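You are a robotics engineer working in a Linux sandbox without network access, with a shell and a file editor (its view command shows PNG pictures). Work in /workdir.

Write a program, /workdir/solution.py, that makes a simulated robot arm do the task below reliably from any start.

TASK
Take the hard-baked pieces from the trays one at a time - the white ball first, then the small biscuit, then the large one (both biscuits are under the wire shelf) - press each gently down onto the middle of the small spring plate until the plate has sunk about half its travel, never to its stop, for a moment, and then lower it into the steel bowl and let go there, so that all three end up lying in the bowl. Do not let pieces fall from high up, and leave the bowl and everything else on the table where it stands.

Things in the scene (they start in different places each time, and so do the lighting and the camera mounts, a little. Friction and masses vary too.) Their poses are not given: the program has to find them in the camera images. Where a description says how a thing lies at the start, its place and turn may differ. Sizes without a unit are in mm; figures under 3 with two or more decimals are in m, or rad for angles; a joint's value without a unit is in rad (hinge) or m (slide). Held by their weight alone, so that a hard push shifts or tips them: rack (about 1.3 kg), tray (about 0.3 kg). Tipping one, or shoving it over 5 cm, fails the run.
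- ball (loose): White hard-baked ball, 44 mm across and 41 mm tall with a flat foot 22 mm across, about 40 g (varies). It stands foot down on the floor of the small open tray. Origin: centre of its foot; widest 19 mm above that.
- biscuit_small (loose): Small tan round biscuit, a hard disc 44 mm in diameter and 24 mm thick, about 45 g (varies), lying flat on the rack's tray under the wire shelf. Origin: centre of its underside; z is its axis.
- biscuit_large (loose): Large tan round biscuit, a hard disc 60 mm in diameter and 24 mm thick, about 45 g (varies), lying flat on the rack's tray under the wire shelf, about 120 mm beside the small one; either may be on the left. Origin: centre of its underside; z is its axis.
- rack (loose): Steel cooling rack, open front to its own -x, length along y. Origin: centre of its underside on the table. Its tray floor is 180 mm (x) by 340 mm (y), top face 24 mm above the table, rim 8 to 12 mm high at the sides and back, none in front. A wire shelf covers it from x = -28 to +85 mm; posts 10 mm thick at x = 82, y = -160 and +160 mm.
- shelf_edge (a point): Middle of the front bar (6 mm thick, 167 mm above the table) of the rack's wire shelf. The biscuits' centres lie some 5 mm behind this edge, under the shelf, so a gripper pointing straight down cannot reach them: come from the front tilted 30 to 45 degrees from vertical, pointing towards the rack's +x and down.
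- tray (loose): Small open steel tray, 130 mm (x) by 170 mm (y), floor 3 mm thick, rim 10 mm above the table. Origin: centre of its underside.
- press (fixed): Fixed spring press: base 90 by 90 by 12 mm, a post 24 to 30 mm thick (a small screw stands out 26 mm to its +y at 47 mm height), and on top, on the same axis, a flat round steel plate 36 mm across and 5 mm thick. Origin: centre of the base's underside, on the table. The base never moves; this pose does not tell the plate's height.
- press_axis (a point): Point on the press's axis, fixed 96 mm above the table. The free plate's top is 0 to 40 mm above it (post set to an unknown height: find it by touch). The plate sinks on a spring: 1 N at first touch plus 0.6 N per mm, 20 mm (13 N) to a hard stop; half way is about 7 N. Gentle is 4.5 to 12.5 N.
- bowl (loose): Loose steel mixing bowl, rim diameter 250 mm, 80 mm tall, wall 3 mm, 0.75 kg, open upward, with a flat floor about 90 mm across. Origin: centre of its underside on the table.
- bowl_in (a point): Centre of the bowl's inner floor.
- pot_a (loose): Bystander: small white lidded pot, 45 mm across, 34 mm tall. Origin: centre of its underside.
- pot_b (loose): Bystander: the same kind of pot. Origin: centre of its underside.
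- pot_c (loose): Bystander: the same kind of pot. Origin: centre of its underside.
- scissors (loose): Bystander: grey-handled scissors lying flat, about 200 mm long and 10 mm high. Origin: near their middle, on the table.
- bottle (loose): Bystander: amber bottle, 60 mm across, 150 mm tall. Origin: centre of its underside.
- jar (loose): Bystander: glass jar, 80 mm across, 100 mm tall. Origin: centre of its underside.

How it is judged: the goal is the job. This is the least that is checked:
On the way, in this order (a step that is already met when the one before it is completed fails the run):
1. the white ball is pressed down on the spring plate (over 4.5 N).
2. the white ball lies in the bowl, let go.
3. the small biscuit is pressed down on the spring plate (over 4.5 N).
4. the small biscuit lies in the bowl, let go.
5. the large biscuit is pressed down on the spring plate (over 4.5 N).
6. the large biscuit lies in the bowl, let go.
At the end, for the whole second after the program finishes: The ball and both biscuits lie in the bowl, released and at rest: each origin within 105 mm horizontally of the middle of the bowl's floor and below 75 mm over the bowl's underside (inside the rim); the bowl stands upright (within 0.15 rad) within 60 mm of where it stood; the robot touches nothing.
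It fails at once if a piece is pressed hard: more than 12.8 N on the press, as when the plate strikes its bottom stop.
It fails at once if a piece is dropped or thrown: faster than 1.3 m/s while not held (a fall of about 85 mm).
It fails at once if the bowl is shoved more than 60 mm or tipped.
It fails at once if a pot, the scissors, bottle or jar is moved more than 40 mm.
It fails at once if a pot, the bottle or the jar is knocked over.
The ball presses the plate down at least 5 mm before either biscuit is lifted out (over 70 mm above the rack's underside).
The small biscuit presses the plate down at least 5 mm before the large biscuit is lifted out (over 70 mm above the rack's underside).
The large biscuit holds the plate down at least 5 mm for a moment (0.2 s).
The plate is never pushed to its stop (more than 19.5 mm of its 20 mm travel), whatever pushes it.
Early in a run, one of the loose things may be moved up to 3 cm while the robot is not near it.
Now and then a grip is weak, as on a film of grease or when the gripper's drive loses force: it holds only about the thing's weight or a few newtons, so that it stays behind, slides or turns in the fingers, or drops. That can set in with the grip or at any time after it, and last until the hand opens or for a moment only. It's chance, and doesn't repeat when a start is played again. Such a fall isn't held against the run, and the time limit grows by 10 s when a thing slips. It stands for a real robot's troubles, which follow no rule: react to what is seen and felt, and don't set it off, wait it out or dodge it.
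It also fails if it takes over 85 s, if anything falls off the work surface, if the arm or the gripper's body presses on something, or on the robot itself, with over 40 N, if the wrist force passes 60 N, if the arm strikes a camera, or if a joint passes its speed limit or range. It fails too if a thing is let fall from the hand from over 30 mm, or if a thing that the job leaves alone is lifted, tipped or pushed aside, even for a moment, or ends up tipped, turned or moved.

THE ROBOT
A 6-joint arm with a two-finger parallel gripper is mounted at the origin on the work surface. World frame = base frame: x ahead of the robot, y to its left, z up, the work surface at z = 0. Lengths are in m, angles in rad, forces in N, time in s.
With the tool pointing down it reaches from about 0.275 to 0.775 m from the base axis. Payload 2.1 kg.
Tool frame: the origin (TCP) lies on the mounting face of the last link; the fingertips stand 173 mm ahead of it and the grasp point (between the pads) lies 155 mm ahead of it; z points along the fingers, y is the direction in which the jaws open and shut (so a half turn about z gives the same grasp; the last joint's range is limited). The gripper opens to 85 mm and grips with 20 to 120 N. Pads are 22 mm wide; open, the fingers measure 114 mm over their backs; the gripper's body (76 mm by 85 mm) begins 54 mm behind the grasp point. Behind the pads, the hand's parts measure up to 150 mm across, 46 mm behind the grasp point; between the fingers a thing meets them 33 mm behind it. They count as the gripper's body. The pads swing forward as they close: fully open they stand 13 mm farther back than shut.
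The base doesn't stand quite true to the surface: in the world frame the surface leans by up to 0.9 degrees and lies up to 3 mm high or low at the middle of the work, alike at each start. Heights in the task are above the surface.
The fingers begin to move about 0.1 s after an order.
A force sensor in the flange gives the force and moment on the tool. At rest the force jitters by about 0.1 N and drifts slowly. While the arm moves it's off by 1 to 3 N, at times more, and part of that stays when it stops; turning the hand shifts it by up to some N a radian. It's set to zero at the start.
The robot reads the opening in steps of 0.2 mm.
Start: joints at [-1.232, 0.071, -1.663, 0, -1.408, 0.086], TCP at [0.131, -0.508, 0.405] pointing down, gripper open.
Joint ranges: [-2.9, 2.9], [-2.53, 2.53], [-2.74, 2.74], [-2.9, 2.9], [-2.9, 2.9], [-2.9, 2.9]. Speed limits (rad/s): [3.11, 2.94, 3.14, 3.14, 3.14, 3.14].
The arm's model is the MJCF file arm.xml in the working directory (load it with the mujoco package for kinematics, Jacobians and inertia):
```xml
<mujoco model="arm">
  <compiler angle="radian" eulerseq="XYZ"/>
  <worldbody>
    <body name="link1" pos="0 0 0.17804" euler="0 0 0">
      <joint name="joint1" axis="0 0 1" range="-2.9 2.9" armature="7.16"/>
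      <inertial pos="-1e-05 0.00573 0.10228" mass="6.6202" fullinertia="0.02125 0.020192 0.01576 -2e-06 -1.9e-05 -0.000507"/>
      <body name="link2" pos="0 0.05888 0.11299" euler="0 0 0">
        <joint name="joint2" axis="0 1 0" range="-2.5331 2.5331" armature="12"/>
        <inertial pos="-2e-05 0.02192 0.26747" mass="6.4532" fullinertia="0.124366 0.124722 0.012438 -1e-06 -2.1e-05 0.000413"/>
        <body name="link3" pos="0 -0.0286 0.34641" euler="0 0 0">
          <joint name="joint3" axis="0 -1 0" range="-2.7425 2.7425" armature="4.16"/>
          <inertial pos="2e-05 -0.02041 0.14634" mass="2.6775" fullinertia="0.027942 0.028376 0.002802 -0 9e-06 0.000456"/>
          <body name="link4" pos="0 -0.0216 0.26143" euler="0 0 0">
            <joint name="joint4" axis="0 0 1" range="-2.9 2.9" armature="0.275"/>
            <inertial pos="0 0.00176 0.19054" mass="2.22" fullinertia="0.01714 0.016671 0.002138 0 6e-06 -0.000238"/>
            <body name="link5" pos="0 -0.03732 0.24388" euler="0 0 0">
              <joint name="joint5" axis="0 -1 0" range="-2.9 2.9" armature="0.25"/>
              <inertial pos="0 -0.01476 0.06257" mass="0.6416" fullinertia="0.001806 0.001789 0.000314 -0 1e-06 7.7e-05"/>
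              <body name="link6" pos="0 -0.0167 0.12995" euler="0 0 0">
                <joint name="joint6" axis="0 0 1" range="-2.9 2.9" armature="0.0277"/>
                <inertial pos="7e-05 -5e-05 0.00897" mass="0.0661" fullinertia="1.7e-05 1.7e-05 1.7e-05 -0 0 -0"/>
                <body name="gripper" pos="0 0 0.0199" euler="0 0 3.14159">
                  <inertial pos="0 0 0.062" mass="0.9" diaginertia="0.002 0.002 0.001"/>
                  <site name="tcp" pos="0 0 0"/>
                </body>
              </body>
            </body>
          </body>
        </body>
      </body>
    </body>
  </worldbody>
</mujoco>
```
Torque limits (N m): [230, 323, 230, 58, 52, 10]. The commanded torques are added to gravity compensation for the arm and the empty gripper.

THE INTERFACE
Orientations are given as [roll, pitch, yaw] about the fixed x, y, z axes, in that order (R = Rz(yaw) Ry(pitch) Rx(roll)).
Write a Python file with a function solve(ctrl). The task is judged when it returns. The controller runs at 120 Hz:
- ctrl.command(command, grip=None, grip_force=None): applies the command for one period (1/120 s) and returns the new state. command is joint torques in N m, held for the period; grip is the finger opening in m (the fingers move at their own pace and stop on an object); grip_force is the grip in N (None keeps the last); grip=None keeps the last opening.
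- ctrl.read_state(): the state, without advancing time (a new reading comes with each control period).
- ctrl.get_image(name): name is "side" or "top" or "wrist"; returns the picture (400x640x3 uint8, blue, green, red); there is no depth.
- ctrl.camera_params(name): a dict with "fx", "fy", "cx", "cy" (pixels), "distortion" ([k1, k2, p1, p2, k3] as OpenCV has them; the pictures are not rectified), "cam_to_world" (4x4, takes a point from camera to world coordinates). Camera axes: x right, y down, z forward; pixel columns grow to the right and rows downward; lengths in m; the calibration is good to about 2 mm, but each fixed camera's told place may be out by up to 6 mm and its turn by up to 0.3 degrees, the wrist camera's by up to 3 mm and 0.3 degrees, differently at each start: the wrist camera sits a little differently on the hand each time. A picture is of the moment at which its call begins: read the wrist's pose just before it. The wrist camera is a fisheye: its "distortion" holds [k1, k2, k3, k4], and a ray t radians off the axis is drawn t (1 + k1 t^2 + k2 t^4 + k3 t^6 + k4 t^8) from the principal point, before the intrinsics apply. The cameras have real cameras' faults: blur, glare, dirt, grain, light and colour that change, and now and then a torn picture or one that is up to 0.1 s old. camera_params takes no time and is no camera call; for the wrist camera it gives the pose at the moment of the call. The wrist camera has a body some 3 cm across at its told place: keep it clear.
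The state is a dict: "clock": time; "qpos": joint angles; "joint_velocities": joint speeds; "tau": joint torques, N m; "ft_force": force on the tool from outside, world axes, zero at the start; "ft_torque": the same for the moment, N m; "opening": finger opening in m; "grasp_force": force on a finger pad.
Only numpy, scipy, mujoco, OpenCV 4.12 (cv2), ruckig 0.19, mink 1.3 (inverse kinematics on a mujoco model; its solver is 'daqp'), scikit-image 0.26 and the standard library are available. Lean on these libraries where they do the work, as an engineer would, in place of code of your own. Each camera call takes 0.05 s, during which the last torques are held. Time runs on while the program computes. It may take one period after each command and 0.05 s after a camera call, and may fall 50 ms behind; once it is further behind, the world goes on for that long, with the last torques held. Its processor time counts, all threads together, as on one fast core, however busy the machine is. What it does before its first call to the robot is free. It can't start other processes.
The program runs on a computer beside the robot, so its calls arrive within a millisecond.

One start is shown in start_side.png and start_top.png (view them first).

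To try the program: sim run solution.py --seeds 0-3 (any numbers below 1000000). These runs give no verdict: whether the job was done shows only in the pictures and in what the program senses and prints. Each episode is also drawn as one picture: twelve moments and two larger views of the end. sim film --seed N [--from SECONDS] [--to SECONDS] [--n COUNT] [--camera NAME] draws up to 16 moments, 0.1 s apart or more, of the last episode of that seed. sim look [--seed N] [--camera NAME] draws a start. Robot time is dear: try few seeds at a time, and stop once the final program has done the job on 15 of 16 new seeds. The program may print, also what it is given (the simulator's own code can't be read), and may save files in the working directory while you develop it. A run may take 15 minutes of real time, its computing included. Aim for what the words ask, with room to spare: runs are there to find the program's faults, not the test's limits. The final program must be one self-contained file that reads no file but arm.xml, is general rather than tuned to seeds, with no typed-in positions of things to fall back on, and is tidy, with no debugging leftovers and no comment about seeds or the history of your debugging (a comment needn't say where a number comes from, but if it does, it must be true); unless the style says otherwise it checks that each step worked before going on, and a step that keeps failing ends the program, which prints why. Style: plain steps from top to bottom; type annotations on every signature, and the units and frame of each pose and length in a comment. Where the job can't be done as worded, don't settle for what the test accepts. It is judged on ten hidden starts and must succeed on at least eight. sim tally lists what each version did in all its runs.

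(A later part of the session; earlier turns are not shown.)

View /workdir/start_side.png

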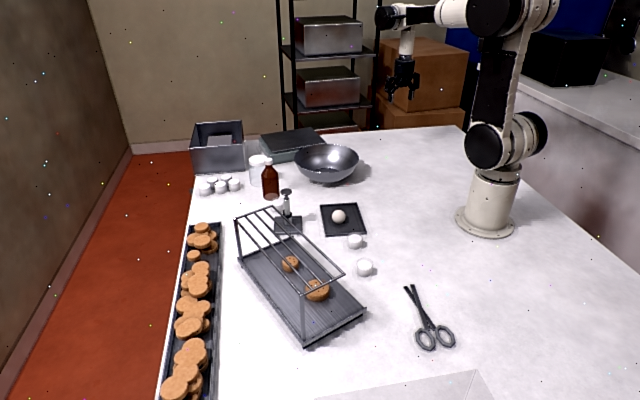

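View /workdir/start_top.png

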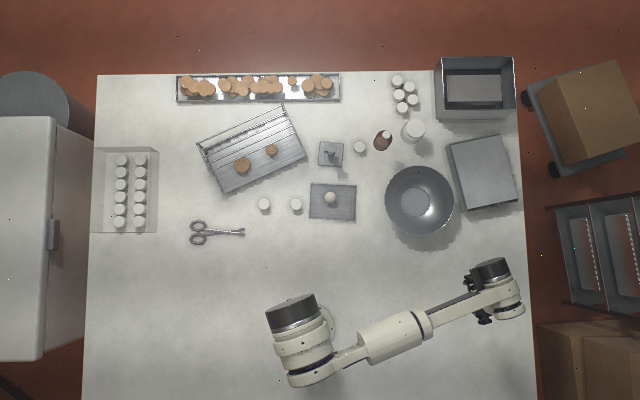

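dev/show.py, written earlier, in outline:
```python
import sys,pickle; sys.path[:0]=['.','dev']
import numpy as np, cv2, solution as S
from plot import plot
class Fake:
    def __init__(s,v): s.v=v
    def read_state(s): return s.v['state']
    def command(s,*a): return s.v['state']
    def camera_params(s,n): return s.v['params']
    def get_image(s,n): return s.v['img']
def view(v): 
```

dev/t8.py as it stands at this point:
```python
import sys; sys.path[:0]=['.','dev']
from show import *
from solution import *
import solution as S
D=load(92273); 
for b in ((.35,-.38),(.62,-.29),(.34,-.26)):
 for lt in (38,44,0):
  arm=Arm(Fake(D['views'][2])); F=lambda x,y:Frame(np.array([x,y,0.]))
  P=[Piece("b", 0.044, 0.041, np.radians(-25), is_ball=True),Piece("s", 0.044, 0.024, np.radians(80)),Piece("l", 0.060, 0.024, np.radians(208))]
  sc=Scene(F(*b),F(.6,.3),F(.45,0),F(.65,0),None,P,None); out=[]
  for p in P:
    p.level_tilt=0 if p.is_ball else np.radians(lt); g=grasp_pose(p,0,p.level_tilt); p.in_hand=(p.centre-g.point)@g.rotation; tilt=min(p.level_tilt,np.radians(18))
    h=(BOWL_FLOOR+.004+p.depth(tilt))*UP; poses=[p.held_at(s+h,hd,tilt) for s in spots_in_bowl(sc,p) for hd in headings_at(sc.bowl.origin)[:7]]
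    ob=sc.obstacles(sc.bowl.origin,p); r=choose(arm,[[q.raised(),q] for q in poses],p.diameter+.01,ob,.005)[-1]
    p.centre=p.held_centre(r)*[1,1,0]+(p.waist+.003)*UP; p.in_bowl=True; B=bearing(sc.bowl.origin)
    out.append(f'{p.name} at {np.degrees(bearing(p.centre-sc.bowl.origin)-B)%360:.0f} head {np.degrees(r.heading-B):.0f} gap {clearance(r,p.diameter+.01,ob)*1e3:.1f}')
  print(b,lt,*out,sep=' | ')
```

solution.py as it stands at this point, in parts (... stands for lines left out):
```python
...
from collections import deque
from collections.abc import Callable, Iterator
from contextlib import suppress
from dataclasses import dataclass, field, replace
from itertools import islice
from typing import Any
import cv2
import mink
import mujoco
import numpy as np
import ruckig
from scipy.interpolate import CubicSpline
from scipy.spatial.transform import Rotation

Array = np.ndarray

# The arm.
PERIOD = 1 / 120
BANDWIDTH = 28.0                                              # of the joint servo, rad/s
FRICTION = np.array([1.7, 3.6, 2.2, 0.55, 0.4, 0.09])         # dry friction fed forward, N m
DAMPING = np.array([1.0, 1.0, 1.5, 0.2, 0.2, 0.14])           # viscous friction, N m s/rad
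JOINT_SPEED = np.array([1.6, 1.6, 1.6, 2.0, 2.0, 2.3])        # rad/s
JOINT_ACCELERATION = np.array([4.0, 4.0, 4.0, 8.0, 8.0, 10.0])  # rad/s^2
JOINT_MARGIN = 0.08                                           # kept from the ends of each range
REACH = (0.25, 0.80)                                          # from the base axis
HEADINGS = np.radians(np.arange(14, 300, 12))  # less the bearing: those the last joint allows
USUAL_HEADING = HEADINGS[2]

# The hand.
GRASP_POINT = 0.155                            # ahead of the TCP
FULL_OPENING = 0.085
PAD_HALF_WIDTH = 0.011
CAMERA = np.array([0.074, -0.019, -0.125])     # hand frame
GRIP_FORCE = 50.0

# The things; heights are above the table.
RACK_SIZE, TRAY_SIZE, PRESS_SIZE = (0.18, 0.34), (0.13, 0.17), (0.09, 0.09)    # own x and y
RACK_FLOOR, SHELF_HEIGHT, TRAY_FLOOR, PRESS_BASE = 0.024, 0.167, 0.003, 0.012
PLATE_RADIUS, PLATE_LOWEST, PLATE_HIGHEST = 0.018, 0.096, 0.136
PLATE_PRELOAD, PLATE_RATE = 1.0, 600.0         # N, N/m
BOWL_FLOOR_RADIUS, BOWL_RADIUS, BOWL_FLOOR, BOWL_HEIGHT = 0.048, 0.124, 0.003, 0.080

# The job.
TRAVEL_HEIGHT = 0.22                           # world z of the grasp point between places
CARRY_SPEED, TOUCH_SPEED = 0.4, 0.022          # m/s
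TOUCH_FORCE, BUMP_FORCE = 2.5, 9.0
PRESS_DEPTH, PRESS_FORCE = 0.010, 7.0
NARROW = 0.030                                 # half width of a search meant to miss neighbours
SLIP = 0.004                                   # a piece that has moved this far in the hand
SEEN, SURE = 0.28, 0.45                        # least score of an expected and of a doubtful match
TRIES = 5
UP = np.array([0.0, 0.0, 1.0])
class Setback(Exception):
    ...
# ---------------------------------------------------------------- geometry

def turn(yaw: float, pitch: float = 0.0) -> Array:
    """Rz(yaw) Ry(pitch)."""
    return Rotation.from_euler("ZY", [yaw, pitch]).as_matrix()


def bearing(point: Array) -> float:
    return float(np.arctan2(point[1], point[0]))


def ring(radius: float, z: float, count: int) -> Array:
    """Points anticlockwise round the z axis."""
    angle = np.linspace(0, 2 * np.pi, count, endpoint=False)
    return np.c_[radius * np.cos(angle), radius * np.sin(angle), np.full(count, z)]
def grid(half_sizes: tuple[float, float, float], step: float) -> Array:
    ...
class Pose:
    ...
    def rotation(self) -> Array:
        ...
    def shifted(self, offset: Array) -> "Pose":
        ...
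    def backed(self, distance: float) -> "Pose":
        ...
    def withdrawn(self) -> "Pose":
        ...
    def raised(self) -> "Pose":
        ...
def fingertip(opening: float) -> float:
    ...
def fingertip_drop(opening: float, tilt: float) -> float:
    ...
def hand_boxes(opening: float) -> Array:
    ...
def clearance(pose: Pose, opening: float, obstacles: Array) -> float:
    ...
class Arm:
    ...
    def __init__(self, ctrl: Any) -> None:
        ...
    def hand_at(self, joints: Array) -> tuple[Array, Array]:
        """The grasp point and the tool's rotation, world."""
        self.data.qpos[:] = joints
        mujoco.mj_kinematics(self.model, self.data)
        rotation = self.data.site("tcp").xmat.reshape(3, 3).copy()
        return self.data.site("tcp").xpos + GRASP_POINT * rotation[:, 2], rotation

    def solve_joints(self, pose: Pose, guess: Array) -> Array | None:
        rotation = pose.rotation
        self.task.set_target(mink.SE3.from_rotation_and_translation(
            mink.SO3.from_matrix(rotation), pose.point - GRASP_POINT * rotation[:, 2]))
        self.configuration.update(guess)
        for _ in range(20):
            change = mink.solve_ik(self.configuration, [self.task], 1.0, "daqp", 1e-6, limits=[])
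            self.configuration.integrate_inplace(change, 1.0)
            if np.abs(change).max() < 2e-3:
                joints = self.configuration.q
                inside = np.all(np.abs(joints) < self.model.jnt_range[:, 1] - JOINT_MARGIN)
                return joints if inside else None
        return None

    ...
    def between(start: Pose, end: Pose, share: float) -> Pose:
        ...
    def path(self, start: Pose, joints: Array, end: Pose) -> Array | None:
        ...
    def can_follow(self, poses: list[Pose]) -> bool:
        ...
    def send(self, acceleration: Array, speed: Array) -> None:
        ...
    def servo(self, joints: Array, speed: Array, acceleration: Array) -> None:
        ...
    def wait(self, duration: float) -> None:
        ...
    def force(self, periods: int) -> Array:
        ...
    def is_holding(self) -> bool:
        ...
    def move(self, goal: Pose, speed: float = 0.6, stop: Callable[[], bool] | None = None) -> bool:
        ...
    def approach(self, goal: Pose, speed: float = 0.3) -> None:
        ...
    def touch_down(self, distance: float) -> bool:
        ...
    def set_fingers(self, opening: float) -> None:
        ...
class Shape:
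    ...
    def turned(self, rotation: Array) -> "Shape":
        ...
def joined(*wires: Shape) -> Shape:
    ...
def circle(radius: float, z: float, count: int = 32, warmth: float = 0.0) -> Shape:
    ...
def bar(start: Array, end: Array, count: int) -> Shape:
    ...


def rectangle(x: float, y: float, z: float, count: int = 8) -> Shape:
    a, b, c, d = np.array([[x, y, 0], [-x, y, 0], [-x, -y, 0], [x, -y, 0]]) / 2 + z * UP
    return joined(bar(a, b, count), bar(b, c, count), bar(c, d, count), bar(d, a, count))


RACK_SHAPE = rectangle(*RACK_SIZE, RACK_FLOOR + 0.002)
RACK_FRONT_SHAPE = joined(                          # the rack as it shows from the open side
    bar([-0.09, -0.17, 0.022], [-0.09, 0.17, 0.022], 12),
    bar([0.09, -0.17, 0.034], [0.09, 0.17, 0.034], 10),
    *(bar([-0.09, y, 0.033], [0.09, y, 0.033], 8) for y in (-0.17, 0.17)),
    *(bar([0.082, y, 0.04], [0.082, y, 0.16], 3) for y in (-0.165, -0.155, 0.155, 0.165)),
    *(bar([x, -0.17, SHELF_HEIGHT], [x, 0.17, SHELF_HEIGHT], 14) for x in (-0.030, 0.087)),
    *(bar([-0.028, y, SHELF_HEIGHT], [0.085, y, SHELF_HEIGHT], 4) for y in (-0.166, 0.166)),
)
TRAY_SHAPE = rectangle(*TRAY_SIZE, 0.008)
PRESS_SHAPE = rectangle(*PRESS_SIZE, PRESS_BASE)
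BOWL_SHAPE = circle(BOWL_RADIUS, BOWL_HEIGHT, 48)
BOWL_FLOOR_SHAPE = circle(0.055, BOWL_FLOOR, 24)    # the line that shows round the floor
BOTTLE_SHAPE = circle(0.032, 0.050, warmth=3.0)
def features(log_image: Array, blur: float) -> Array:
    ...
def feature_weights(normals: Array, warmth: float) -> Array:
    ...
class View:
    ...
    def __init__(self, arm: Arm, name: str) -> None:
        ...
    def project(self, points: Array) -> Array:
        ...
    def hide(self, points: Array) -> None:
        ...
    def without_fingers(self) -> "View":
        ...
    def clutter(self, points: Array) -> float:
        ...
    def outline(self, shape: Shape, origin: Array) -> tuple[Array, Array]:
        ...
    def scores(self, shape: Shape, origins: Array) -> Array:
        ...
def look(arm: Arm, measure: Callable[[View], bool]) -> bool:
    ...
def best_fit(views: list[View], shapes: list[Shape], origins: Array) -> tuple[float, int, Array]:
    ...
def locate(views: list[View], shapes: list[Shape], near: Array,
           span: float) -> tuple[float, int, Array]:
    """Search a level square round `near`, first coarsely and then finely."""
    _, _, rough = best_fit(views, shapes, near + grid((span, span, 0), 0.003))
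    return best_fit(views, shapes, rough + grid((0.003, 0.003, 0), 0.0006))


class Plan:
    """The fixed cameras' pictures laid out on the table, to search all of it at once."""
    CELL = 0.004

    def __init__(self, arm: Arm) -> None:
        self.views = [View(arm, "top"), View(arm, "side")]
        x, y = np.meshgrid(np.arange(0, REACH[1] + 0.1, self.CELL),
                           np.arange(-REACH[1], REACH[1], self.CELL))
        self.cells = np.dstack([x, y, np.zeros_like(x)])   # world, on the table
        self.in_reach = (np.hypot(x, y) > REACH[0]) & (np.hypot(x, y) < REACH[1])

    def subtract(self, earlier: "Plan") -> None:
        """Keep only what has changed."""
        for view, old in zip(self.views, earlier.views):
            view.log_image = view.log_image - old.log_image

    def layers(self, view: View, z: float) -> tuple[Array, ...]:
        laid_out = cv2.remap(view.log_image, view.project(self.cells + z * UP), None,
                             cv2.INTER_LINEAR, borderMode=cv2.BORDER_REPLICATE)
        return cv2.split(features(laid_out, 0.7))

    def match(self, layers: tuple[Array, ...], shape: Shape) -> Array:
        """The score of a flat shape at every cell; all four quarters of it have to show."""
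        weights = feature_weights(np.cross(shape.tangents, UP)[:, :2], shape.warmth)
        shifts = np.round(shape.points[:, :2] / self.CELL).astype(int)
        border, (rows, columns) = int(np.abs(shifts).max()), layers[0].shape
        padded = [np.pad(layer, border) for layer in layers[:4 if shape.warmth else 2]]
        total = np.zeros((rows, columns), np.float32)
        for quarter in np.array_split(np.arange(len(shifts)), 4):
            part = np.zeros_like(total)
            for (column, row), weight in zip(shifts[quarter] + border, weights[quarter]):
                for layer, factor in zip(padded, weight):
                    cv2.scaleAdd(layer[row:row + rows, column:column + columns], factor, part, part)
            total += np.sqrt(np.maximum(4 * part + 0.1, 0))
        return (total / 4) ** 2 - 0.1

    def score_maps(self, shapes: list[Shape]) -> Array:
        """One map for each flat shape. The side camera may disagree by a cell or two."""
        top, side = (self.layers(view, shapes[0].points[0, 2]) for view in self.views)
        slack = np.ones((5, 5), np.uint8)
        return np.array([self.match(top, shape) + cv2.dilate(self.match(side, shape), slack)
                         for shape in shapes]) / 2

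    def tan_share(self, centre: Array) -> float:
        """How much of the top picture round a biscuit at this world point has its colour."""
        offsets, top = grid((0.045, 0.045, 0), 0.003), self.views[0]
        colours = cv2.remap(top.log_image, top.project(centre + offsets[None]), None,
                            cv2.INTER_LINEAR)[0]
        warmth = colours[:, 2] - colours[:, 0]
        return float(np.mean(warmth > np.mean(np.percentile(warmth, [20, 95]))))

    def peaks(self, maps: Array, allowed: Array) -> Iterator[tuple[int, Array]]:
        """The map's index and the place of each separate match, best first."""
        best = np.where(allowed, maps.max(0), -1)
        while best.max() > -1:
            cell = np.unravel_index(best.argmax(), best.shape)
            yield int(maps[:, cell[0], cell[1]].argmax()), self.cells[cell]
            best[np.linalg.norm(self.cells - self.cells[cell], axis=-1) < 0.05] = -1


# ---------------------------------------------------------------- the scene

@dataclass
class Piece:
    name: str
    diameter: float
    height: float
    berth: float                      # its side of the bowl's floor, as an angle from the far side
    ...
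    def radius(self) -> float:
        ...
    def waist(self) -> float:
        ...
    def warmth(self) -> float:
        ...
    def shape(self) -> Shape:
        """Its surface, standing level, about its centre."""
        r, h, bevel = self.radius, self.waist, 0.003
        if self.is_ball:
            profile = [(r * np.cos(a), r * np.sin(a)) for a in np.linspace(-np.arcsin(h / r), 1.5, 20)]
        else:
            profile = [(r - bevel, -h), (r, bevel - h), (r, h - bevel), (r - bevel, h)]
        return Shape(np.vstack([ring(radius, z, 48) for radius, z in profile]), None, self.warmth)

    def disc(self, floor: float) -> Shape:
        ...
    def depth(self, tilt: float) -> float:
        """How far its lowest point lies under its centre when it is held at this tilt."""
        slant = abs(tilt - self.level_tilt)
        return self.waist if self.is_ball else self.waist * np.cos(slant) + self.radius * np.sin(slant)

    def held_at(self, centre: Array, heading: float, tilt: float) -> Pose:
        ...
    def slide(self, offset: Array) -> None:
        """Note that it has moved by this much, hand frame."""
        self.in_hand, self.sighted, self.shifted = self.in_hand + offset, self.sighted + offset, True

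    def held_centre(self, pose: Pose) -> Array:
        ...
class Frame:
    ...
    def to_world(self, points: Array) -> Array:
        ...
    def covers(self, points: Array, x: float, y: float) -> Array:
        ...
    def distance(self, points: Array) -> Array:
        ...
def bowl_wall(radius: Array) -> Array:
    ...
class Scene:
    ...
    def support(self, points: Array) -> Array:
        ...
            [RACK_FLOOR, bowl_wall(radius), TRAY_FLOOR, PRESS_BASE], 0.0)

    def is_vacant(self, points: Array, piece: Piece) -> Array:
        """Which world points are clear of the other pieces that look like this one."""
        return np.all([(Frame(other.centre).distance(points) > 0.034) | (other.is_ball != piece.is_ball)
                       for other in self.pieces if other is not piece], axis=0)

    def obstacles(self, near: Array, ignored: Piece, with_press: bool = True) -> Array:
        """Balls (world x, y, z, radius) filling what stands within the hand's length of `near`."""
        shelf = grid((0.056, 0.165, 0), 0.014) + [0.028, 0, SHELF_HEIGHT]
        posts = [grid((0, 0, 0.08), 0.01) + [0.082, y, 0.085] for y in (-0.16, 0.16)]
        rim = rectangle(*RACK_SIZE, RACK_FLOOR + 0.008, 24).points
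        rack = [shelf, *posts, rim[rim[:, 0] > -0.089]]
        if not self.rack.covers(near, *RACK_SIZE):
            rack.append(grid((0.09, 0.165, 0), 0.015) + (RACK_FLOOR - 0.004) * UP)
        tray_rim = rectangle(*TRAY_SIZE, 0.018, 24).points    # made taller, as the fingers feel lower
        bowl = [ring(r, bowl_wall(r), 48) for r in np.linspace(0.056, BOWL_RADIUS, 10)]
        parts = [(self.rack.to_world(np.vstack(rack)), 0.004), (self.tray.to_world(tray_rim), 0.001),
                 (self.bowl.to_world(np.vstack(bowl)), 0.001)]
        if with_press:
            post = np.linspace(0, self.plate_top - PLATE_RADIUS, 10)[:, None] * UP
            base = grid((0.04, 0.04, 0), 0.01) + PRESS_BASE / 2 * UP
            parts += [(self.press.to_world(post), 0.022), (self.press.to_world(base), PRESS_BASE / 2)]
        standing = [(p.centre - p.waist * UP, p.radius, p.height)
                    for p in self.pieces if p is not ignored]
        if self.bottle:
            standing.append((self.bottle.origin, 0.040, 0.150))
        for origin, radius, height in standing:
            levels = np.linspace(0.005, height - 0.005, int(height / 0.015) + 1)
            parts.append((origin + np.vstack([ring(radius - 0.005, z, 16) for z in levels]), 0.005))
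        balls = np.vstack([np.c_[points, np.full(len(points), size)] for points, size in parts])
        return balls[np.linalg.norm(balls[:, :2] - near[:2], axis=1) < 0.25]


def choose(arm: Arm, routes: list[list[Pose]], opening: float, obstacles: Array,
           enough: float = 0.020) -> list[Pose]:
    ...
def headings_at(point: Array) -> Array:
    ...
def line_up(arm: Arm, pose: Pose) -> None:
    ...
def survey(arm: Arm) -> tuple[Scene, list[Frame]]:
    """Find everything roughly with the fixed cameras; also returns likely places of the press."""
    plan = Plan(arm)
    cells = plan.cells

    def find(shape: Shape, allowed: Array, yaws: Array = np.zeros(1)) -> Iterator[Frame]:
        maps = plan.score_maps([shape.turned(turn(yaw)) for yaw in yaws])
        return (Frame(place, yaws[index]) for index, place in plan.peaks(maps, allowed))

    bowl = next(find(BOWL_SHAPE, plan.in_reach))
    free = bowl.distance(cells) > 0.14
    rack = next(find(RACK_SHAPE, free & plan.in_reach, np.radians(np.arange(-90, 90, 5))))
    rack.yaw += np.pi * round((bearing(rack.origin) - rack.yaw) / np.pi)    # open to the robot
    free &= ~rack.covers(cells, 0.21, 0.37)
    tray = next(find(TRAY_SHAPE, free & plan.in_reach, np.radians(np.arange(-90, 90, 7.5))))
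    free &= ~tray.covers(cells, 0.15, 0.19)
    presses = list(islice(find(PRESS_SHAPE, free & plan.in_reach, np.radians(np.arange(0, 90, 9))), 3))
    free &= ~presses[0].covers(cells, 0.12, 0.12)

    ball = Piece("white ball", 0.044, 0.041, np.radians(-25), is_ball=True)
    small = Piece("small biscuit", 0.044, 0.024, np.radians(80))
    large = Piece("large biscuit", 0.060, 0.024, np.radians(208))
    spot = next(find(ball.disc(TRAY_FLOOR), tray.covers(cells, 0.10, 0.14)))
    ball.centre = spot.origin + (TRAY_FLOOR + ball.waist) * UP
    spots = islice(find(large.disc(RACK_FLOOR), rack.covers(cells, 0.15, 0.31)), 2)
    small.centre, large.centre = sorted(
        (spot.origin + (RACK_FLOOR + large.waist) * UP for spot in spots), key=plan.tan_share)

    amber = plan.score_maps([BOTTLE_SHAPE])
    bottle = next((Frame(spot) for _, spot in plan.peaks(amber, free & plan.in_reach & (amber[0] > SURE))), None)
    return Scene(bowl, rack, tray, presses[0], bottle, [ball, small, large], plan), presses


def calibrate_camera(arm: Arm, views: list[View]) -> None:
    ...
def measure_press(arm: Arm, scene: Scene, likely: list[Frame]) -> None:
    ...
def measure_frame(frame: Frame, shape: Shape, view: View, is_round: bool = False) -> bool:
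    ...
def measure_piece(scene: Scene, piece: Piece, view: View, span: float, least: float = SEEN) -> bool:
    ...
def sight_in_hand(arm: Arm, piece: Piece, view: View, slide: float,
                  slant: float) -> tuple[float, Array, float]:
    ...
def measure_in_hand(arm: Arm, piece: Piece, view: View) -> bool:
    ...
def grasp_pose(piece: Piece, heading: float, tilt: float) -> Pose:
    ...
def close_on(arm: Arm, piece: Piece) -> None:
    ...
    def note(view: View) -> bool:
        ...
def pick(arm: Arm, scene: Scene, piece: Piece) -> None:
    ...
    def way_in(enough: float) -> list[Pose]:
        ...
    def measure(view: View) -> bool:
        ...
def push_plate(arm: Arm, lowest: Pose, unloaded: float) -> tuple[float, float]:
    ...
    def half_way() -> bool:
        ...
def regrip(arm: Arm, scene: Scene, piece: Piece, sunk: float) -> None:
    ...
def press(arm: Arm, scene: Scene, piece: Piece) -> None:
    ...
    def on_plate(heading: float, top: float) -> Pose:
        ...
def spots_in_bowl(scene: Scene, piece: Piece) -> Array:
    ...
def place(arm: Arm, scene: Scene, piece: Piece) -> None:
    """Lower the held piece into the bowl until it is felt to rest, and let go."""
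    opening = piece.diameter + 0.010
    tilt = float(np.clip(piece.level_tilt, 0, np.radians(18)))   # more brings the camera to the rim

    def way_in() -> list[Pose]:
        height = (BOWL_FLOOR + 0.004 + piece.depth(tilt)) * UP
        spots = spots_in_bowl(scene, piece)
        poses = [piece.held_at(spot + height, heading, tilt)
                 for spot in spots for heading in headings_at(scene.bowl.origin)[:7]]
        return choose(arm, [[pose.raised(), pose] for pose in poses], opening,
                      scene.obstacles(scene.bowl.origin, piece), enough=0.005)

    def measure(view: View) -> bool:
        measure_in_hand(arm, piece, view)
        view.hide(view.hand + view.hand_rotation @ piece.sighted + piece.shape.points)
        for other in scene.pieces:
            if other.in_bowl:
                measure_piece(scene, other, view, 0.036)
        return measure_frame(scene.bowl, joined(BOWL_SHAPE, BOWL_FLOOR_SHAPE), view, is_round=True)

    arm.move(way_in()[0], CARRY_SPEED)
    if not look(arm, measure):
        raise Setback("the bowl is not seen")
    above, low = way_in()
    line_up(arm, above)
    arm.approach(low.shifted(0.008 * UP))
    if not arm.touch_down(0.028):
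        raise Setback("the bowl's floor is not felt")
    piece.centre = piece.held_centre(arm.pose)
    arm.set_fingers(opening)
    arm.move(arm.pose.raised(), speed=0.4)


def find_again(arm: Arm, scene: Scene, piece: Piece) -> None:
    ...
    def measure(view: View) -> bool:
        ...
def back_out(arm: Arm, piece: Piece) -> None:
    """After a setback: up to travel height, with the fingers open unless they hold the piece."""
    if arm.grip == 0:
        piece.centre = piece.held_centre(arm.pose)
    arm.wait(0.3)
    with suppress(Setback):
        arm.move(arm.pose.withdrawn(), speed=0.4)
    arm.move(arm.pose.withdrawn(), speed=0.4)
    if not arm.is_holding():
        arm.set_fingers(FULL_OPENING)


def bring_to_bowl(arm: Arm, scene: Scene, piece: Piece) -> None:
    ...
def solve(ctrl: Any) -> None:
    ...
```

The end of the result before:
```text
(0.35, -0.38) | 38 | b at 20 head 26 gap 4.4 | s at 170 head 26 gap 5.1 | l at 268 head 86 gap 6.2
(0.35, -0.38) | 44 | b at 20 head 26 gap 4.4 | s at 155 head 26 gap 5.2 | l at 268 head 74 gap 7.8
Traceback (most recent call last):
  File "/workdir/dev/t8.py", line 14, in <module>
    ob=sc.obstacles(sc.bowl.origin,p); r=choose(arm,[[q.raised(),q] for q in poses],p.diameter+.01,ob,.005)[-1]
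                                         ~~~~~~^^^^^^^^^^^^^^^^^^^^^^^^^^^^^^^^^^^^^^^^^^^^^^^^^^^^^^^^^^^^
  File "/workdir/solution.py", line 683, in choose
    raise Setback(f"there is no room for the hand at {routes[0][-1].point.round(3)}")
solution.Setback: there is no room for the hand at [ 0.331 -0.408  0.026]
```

```bash
cd /workdir; sed -i 's/BOWL_FLOOR + 0.004 + piece.depth/BOWL_FLOOR + 0.012 + piece.depth/; s/piece), enough=0.005)/piece), enough=0.007)/; s/arm.approach(low.shifted(0.008 \* UP))/arm.approach(low)/' solution.py; sed -i 's/BOWL_FLOOR+.004/BOWL_FLOOR+.012/; s/ob,.005)/ob,.007)/' dev/t8.py; python dev/t8.py
```

```text
(0.35, -0.38) | 38 | b at 5 head 26 gap 7.6 | s at 155 head 26 gap 7.1 | l at 253 head 50 gap 8.9
(0.35, -0.38) | 44 | b at 5 head 26 gap 7.6 | s at 155 head 26 gap 7.4 | l at 253 head 38 gap 8.3
(0.35, -0.38) | 0 | b at 5 head 26 gap 7.6 | s at 170 head 26 gap 5.0 | l at 253 head 86 gap 4.4
(0.62, -0.29) | 38 | b at 5 head 26 gap 7.6 | s at 170 head 26 gap 8.2 | l at 268 head 62 gap 8.2
(0.62, -0.29) | 44 | b at 5 head 26 gap 7.6 | s at 155 head 26 gap 7.2 | l at 253 head 38 gap 8.3
(0.62, -0.29) | 0 | b at 5 head 26 gap 7.6 | s at 170 head 26 gap 5.0 | l at 253 head 86 gap 4.4
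(0.34, -0.26) | 38 | b at 5 head 26 gap 7.7 | s at 170 head 38 gap 7.8 | l at 268 head 62 gap 8.2
(0.34, -0.26) | 44 | b at 5 head 26 gap 7.7 | s at 155 head 26 gap 8.3 | l at 253 head 38 gap 8.3
(0.34, -0.26) | 0 | b at 5 head 26 gap 7.7 | s at 170 head 26 gap 4.5 | l at 253 head 86 gap 4.5
```

```bash
cd /workdir; cat > dev/t9.py <<'E'
import sys; sys.path[:0]=['.','dev']
from show import *
from solution import *
np.set_printoptions(precision=0,suppress=True,linewidth=200)
F=lambda x,y:Frame(np.array([x,y,0.]))
for ang in ((345,90,218),(335,80,208),(0,110,235),(115,10,242),(110,215,345),(310,205,78)):
 for lt in (38,44,0):
  P=[Piece("b", 0.044, 0.041, 0, is_ball=True),Piece("s", 0.044, 0.024, 0),Piece("l", 0.060, 0.024, 0)]
  sc=Scene(F(.5,0),F(.6,.9),F(.45,.6),F(.65,.6),None,P,None); out=[]
  for p,a in zip(P,np.radians(ang)):
    p.level_tilt=0 if p.is_ball else np.radians(lt); g=grasp_pose(p,0,p.level_tilt); p.in_hand=(p.centre-g.point)@g.rotation; tilt=min(p.level_tilt,np.radians(18))
    s=sc.bowl.origin+.034*np.array([np.cos(a),np.sin(a),0]); h=(BOWL_FLOOR+.012+p.depth(tilt))*UP; ob=sc.obstacles(sc.bowl.origin,p)
    out.append(np.array([clearance(p.held_at(s+h,hd,tilt),p.diameter+.01,ob) for hd in HEADINGS[:8]])*1e3); p.centre=s+(p.waist+.003)*UP
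  print(ang,lt,*out)
E
python dev/t9.py
```

```text
(345, 90, 218) 38 [7. 5. 3. 2. 1. 1. 2. 2.] [-5. -5. -5. -5. -4.  4. 12. 15.] [11. 14. 15.  8. -1. -5. -5. -5.]
(345, 90, 218) 44 [7. 5. 3. 2. 1. 1. 2. 2.] [-5. -5. -5. -5. -2.  6. 13. 15.] [13. 15. 15.  7. -0. -3. -5. -5.]
(345, 90, 218) 0 [7. 5. 3. 2. 1. 1. 2. 2.] [-5. -5. -5. -5. -5. -1.  6.  7.] [ 3.  6.  7.  5.  2. -4. -5. -5.]
(335, 80, 208) 38 [4. 2. 2. 2. 2. 2. 1. 2.] [-5. -5. -5. -3.  2. 11. 15. 13.] [14. 17.  9.  1. -5. -5. -5. -5.]
(335, 80, 208) 44 [4. 2. 2. 2. 2. 2. 1. 2.] [-5. -5. -5. -2.  4. 12. 15. 12.] [15. 16.  8.  1. -3. -5. -5. -5.]
(335, 80, 208) 0 [4. 2. 2. 2. 2. 2. 1. 2.] [-5. -5. -5. -5. -3.  5.  9.  6.] [ 4.  6.  6.  3. -3. -5. -5. -5.]
(0, 110, 235) 38 [9. 7. 5. 3. 1. 1. 1. 2.] [-4. -5. -5. -5. -5. -5.  2. 10.] [ 8. 10. 12. 16. 10.  2. -4. -5.]
(0, 110, 235) 44 [9. 7. 5. 3. 1. 1. 1. 2.] [-5. -5. -5. -5. -5. -5.  3. 11.] [ 9. 12. 14. 17.  9.  2. -3. -5.]
(0, 110, 235) 0 [9. 7. 5. 3. 1. 1. 1. 2.] [ 1. -5. -5. -5. -5. -5. -4.  4.] [-3. -0.  3.  6.  6.  4. -2. -5.]
(115, 10, 242) 38 [2. 2. 1. 1. 2. 4. 7. 8.] [12.  4. -2. -5. -5. -5. -5. -5.] [-5. -5. -1.  8. 15. 14. 11.  8.]
(115, 10, 242) 44 [2. 2. 1. 1. 2. 4. 7. 8.] [13.  5. -2. -5. -5. -5. -5. -5.] [-5. -4. -0.  7. 15. 16. 13. 10.]
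(115, 10, 242) 0 [2. 2. 1. 1. 2. 4. 7. 8.] [ 7. -2. -5. -5. -5. -5. -5. -2.] [-5. -5.  3.  6.  7.  5.  1. -3.]
(110, 215, 345) 38 [2. 1. 1. 2. 4. 6. 8. 9.] [-5. -4.  3.  9. 12. 10.  7.  5.] [ 5. -5. -5. -5. -5. -5. -2.  5.]
(110, 215, 345) 44 [2. 1. 1. 2. 4. 6. 8. 9.] [-5. -5.  1.  8. 12. 10.  8.  6.] [ 6. -3. -5. -5. -5. -4. -1.  6.]
(110, 215, 345) 0 [2. 1. 1. 2. 4. 6. 8. 9.] [-4.  3.  9.  6.  5.  4.  2.  1.] [-0. -5. -5. -5. -5. -5. -3. -3.]
(310, 205, 78) 38 [3. 2. 2. 1. 1. 2. 4. 7.] [ 7.  1. -5. -5. -5. -5. -5. -5.] [-5. -5. -2.  7. 12. 15. 14. 12.]
(310, 205, 78) 44 [3. 2. 2. 1. 1. 2. 4. 7.] [ 5. -1. -5. -5. -5. -5. -5. -4.] [-5. -5. -0.  8. 14. 16. 16. 13.]
(310, 205, 78) 0 [3. 2. 2. 1. 1. 2. 4. 7.] [ 7.  8.  1. -5. -5. -5. -5. -5.] [-5. -5. -5.  2.  5.  7.  6.  3.]
```

```bash
cd /workdir; python - <<'E'
s=open('solution.py').read()
def rep(a,b,n=1):
    global s
    assert s.count(a)>=1,a
    s=s.replace(a,b)
def cut(a,b,new=''):
    global s
    i=s.index(a); j=s.index(b,i); s=s[:i]+new+s[j:]
rep("radians(-25)","radians(-11)");rep("radians(80)","radians(91)");rep("radians(208)","radians(220)");rep("enough=0.007","enough=0.006")
cut("# The arm.","# The hand.",'''# The arm.
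PERIOD = 1 / 120
BANDWIDTH = 28.0                                                # of the joint servo, rad/s
FRICTION = np.array([1.7, 3.6, 2.2, 0.55, 0.4, 0.09])           # dry friction fed forward, N m
DAMPING = np.array([1.0, 1.0, 1.5, 0.2, 0.2, 0.14])             # viscous friction, N m s/rad
JOINT_SPEED = np.array([1.6, 1.6, 1.6, 2.0, 2.0, 2.3])          # rad/s
JOINT_ACCELERATION = np.array([4.0, 4.0, 4.0, 8.0, 8.0, 10.0])  # rad/s^2
JOINT_MARGIN = 0.08                            # rad, kept from the ends of each joint's range
REACH = (0.25, 0.80)                           # m from the base axis
HEADINGS = np.radians(np.arange(14, 300, 12))  # of the hand, counted from straight outwards
USUAL_HEADING = HEADINGS[2]

''')
rep("# ahead of the TCP","# m ahead of the TCP")
rep("FULL_OPENING = 0.085\nPAD_HALF_WIDTH = 0.011\n","FULL_OPENING, PAD_HALF_WIDTH = 0.085, 0.011    # m\n")
rep("-0.125])     # hand frame","-0.125])     # m, hand frame")
rep("GRIP_FORCE = 50.0","GRIP_FORCE = 50.0                              # N")
rep("# The things; heights are above the table.","# The things: sizes in m, heights in m above the table.")
cut("TRAVEL_HEIGHT = 0.22","UP = ",'''TRAVEL_HEIGHT = 0.22                           # m, world z of the grasp point between places
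CARRY_SPEED, TOUCH_SPEED = 0.4, 0.022          # m/s
TOUCH_FORCE, BUMP_FORCE = 2.5, 9.0             # N
PRESS_DEPTH, PRESS_FORCE = 0.010, 7.0          # m, N: the plate half way down
NARROW = 0.030                                 # m, half width of a search meant to miss neighbours
SLIP = 0.004                                   # m, sliding in the hand that calls for a new grip
SEEN, SURE = 0.28, 0.45                        # least score of an expected and of a doubtful match
TRIES = 5
''')
rep("RACK_SHAPE = rectangle(","# Outlines, in m in each thing's own frame.\nRACK_SHAPE = rectangle(")
rep('''    presses = list(islice(find(PRESS_SHAPE, free & plan.in_reach, np.radians(np.arange(0, 90, 9))), 3))
''','''    presses = list(islice(find(PRESS_SHAPE, free, np.radians(np.arange(0, 90, 9))), 3))
''')
rep("    free = bowl.distance(cells) > 0.14","    free = plan.in_reach & (bowl.distance(cells) > 0.14)")
rep("    bottle = next((Frame(spot) for _, spot in plan.peaks(amber, free & plan.in_reach & (amber[0] > SURE))), None)","    bottle = next((Frame(spot) for _, spot in plan.peaks(amber, free & (amber[0] > SURE))), None)")
rep("free & plan.in_reach, np","free, np")
rep('''            profile = [(r * np.cos(a), r * np.sin(a)) for a in np.linspace(-np.arcsin(h / r), 1.5, 20)]
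''','''            latitudes = np.linspace(-np.arcsin(h / r), 1.5, 20)
            profile = zip(r * np.cos(latitudes), r * np.sin(latitudes))
''')
rep('''        slant = abs(tilt - self.level_tilt)
        return self.waist if self.is_ball else self.waist * np.cos''','''        slant = 0.0 if self.is_ball else abs(tilt - self.level_tilt)
        return self.waist * np.cos''')
rep("        self.in_hand, self.sighted, self.shifted = self.in_hand + offset, self.sighted + offset, True","        self.in_hand, self.sighted = self.in_hand + offset, self.sighted + offset\n        self.shifted = True")
cut("        return np.all([(Frame(other","\n    def obstacles",'''        vacant = np.ones(points.shape[:-1], bool)
        for other in self.pieces:
            if other is not piece and other.is_ball == piece.is_ball:
                vacant &= Frame(other.centre).distance(points) > 0.034
        return vacant
''')
rep("        tray_rim = rectangle(*TRAY_SIZE, 0.018, 24).points    # made taller, as the fingers feel lower\n","        # The tray's rim is taken taller, because the fingers go down to the floor before they grasp.\n        tray_rim = rectangle(*TRAY_SIZE, 0.018, 24).points\n")
rep("        parts = [(self.rack.to_world(np.vstack(rack)), 0.004), (self.tray.to_world(tray_rim), 0.001),\n","        parts = [(self.rack.to_world(np.vstack(rack)), 0.004),\n                 (self.tray.to_world(tray_rim), 0.001),\n")
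rep("            parts += [(self.press.to_world(post), 0.022), (self.press.to_world(base), PRESS_BASE / 2)]","            parts += [(self.press.to_world(post), 0.022),\n                      (self.press.to_world(base), PRESS_BASE / 2)]")
rep('''    with suppress(Setback):
''','''    with suppress(Setback):                         # a piece that was only half held may yet go
''')
rep('''    def solve_joints(self, pose: Pose, guess: Array) -> Array | None:
''','''    def solve_joints(self, pose: Pose, guess: Array) -> Array | None:
        """The joint angles near the guess that give this pose, or None if there are none."""
''')
rep('''def bearing(point: Array) -> float:
''','''def bearing(point: Array) -> float:
    """The direction of a world point from the base, about z from x."""
''')
rep("    diameter: float\n    height: float\n","    diameter: float                   # m\n    height: float                     # m\n")
open('solution.py','w').write(s)
E
awk 'length>102{print FILENAME": "FNR": "length}' solution.py; wc -l solution.py; sim run dev/rec.py --seeds 16-19;  for k in $(ls -t data | head -4 | tr -dc '0-9\n'); do echo == $k; python dev/show.py $k | grep -E "push|touch|choose|regrip|SETB|True open|press s" | cut -c7- | paste - - -; done
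```

```text
1118 solution.py
seed 16: ran (56.39 s, 0.47 s of it while the program computed)
  peaks (forces smoothed over 0.04 s; joint_speed as a share of its limit): {'wrist_N': 11.38, 'joint_speed': 0.58}
  printed:
    All three pieces are pressed and lie in the bowl.
    key 68893 end 54.9417 | 
seed 17: ran (68.22 s, 0.38 s of it while the program computed)
  peaks (forces smoothed over 0.04 s; joint_speed as a share of its limit): {'wrist_N': 10.37, 'joint_speed': 0.71}
  printed:
    Setback: the grip on the small biscuit does not hold
    Setback: the grip on the large biscuit does not hold
    All three pieces are pressed and lie in the bowl.
    key 95988 end 66.6917 |  17.8- 25.7 pick SETBACK the grip on the small biscuit does not hold ;  42.0- 50.1 pick SETBACK the grip on the large biscuit does not hold
seed 18: ran (53.28 s, 0.45 s of it while the program computed)
  peaks (forces smoothed over 0.04 s; joint_speed as a share of its limit): {'wrist_N': 12.45, 'joint_speed': 0.71}
  printed:
    All three pieces are pressed and lie in the bowl.
    key 78639 end 51.75 | 
seed 19: ran (57.28 s, 0.69 s of it while the program computed)
  peaks (forces smoothed over 0.04 s; joint_speed as a share of its limit): {'wrist_N': 12.58, 'joint_speed': 0.71}
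  printed:
    All three pieces are pressed and lie in the bowl.
    key 91554 end 55.8333 | 
seed 16 drawn, picture: /workdir/pics/film_39_16.png
seed 17 drawn, picture: /workdir/pics/film_39_17.png
seed 18 drawn, picture: /workdir/pics/film_39_18.png
seed 19 drawn, picture: /workdir/pics/film_39_19.png
4 run
== 95988
  3.3 measure_press s=0.69 [ 561.  -145.8    0. ] top 132.0 z 6.0	  3.3 choose head 40 rel 38 tilt 0 gap 8.5	  4.2 choose head 40 rel 39 tilt 0 gap 8.8
  7.3 touch True after 8.6	  9.7 choose head 23 rel 38 tilt 0 gap 71.9	 13.1 push_plate F=6.71 excess=0.7 z=142.2
 13.9 choose head -10 rel 26 tilt 0 gap 7.3	 14.9 choose head -10 rel 26 tilt 0 gap 7.3	 16.6 touch True after 11.2
 17.8 choose head 47 rel 26 tilt 41 gap 21.8	 19.3 choose head 47 rel 27 tilt 38 gap 23.1	 22.8 touch True after 9.7
 25.2 touch False after 14.2	 25.7 pick SETBACK the grip on the small biscuit does not hold	 27.6 choose head 46 rel 26 tilt 38 gap 32.3
 28.1 choose head 46 rel 26 tilt 38 gap 31.9	 31.3 touch True after 9.9	 33.7 choose head 23 rel 38 tilt 38 gap 80.9
 37.1 push_plate F=7.31 excess=0.3 z=140.3	 37.9 choose head 2 rel 37 tilt 18 gap 6.9	 38.9 choose head 2 rel 37 tilt 18 gap 6.3
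 40.8 touch True after 15.0	 42.0 choose head 46 rel 14 tilt 38 gap 20.7	 43.6 choose head 46 rel 15 tilt 41 gap 24.5
 47.2 touch True after 9.5	 48.7 measure_in_hand s=0.63 [14.9  0.  17.1] tilt 33 shifted True open 56.9 1N	 49.7 touch False after 13.6
 50.1 pick SETBACK the grip on the large biscuit does not hold	 52.0 choose head 45 rel 14 tilt 41 gap 25.2	 52.6 choose head 45 rel 14 tilt 38 gap 20.6
 56.3 touch True after 9.5	 58.8 choose head 23 rel 38 tilt 38 gap 75.6	 62.4 push_plate F=6.91 excess=-0.2 z=138.3
 63.2 choose head 2 rel 41 tilt 18 gap 6.0	 64.3 choose head 2 rel 41 tilt 18 gap 6.0	 65.5 touch True after 0.4
== 91554
  6.7 measure_press s=0.60 [ 610.8 -172.6    0. ] top 120.0 z 4.0	  6.7 choose head 30 rel 38 tilt 0 gap 4.5	  7.9 choose head 186 rel 194 tilt 0 gap 8.9
 12.6 touch True after 9.0	 14.9 choose head 22 rel 38 tilt 0 gap 67.8	 19.6 push_plate F=7.50 excess=-0.2 z=130.1
 20.4 choose head -9 rel 26 tilt 0 gap 7.2	 21.5 choose head -10 rel 26 tilt 0 gap 7.4	 23.2 touch True after 10.8
 24.5 choose head 26 rel 14 tilt 44 gap 20.4	 25.8 choose head 26 rel 15 tilt 44 gap 21.2	 29.1 touch True after 10.6
 31.8 choose head 22 rel 38 tilt 44 gap 64.9	 35.1 push_plate F=7.13 excess=0.6 z=128.8	 36.0 choose head -10 rel 23 tilt 18 gap 7.7
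 37.1 choose head -10 rel 25 tilt 18 gap 8.6	 39.1 touch True after 15.9	 40.3 choose head 36 rel 14 tilt 44 gap 17.7
 41.7 choose head 36 rel 14 tilt 44 gap 18.9	 45.1 touch True after 10.0	 47.7 choose head 22 rel 38 tilt 44 gap 59.2
 51.2 push_plate F=7.25 excess=0.6 z=127.4	 52.0 choose head 2 rel 42 tilt 18 gap 7.6	 53.2 choose head 2 rel 42 tilt 18 gap 7.6
 54.6 touch True after 4.8		
== 78639
  3.5 measure_press s=0.64 [646.4 -89.2   0. ] top 126.0 z 2.0	  3.5 choose head 37 rel 38 tilt 0 gap 4.5	  4.7 choose head 37 rel 39 tilt 0 gap 9.3
  7.8 touch True after 8.8	 10.2 choose head 30 rel 38 tilt 0 gap 74.7	 14.6 push_plate F=6.98 excess=0.1 z=135.6
 15.4 choose head -11 rel 26 tilt 0 gap 7.5	 16.6 choose head 1 rel 38 tilt 0 gap 6.4	 18.8 touch True after 11.5
 20.0 choose head 59 rel 38 tilt 44 gap 24.1	 21.5 choose head 59 rel 38 tilt 41 gap 24.7	 25.0 touch True after 9.9
 27.4 choose head 30 rel 38 tilt 41 gap 70.0	 30.7 push_plate F=6.88 excess=0.5 z=134.8	 31.5 choose head -11 rel 24 tilt 18 gap 7.5
 32.8 choose head -11 rel 24 tilt 18 gap 7.6	 34.7 touch True after 16.3	 35.9 choose head 57 rel 26 tilt 41 gap 22.3
 37.4 choose head 57 rel 27 tilt 38 gap 20.3	 41.0 touch True after 9.7	 43.5 choose head 30 rel 38 tilt 38 gap 69.7
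 47.0 push_plate F=6.56 excess=0.4 z=133.5	 47.8 choose head 1 rel 41 tilt 18 gap 6.4	 49.1 choose head 1 rel 41 tilt 18 gap 6.4
 50.5 touch True after 4.8		
== 68893
  6.4 measure_press s=0.60 [686.2  16.6   0. ] top 115.0 z 7.0	  6.4 choose head 41 rel 38 tilt 0 gap 21.1	  7.7 choose head 41 rel 37 tilt 0 gap 21.7
 10.8 touch True after 8.4	 13.1 choose head 39 rel 38 tilt 0 gap 85.0	 17.5 push_plate F=7.18 excess=0.3 z=124.9
 18.3 choose head -8 rel 26 tilt 0 gap 7.1	 19.8 choose head -8 rel 26 tilt 0 gap 7.2	 21.6 touch True after 11.4
 22.8 choose head 46 rel 14 tilt 44 gap 23.8	 24.5 choose head 46 rel 14 tilt 38 gap 27.1	 28.2 touch True after 9.2
 30.7 choose head 39 rel 38 tilt 38 gap 119.9	 34.3 push_plate F=7.00 excess=0.1 z=124.4	 35.1 choose head 4 rel 37 tilt 18 gap 6.3
 36.5 choose head 4 rel 37 tilt 18 gap 6.3	 38.5 touch True after 15.6	 39.7 choose head 47 rel 26 tilt 38 gap 30.2
 41.1 choose head 47 rel 25 tilt 38 gap 20.7	 44.3 touch True after 9.9	 46.8 choose head 39 rel 38 tilt 38 gap 112.6
 50.0 push_plate F=7.08 excess=0.5 z=121.5	 50.8 choose head 4 rel 41 tilt 18 gap 6.3	 52.4 choose head 4 rel 41 tilt 18 gap 6.3
 53.7 touch True after 4.0
```

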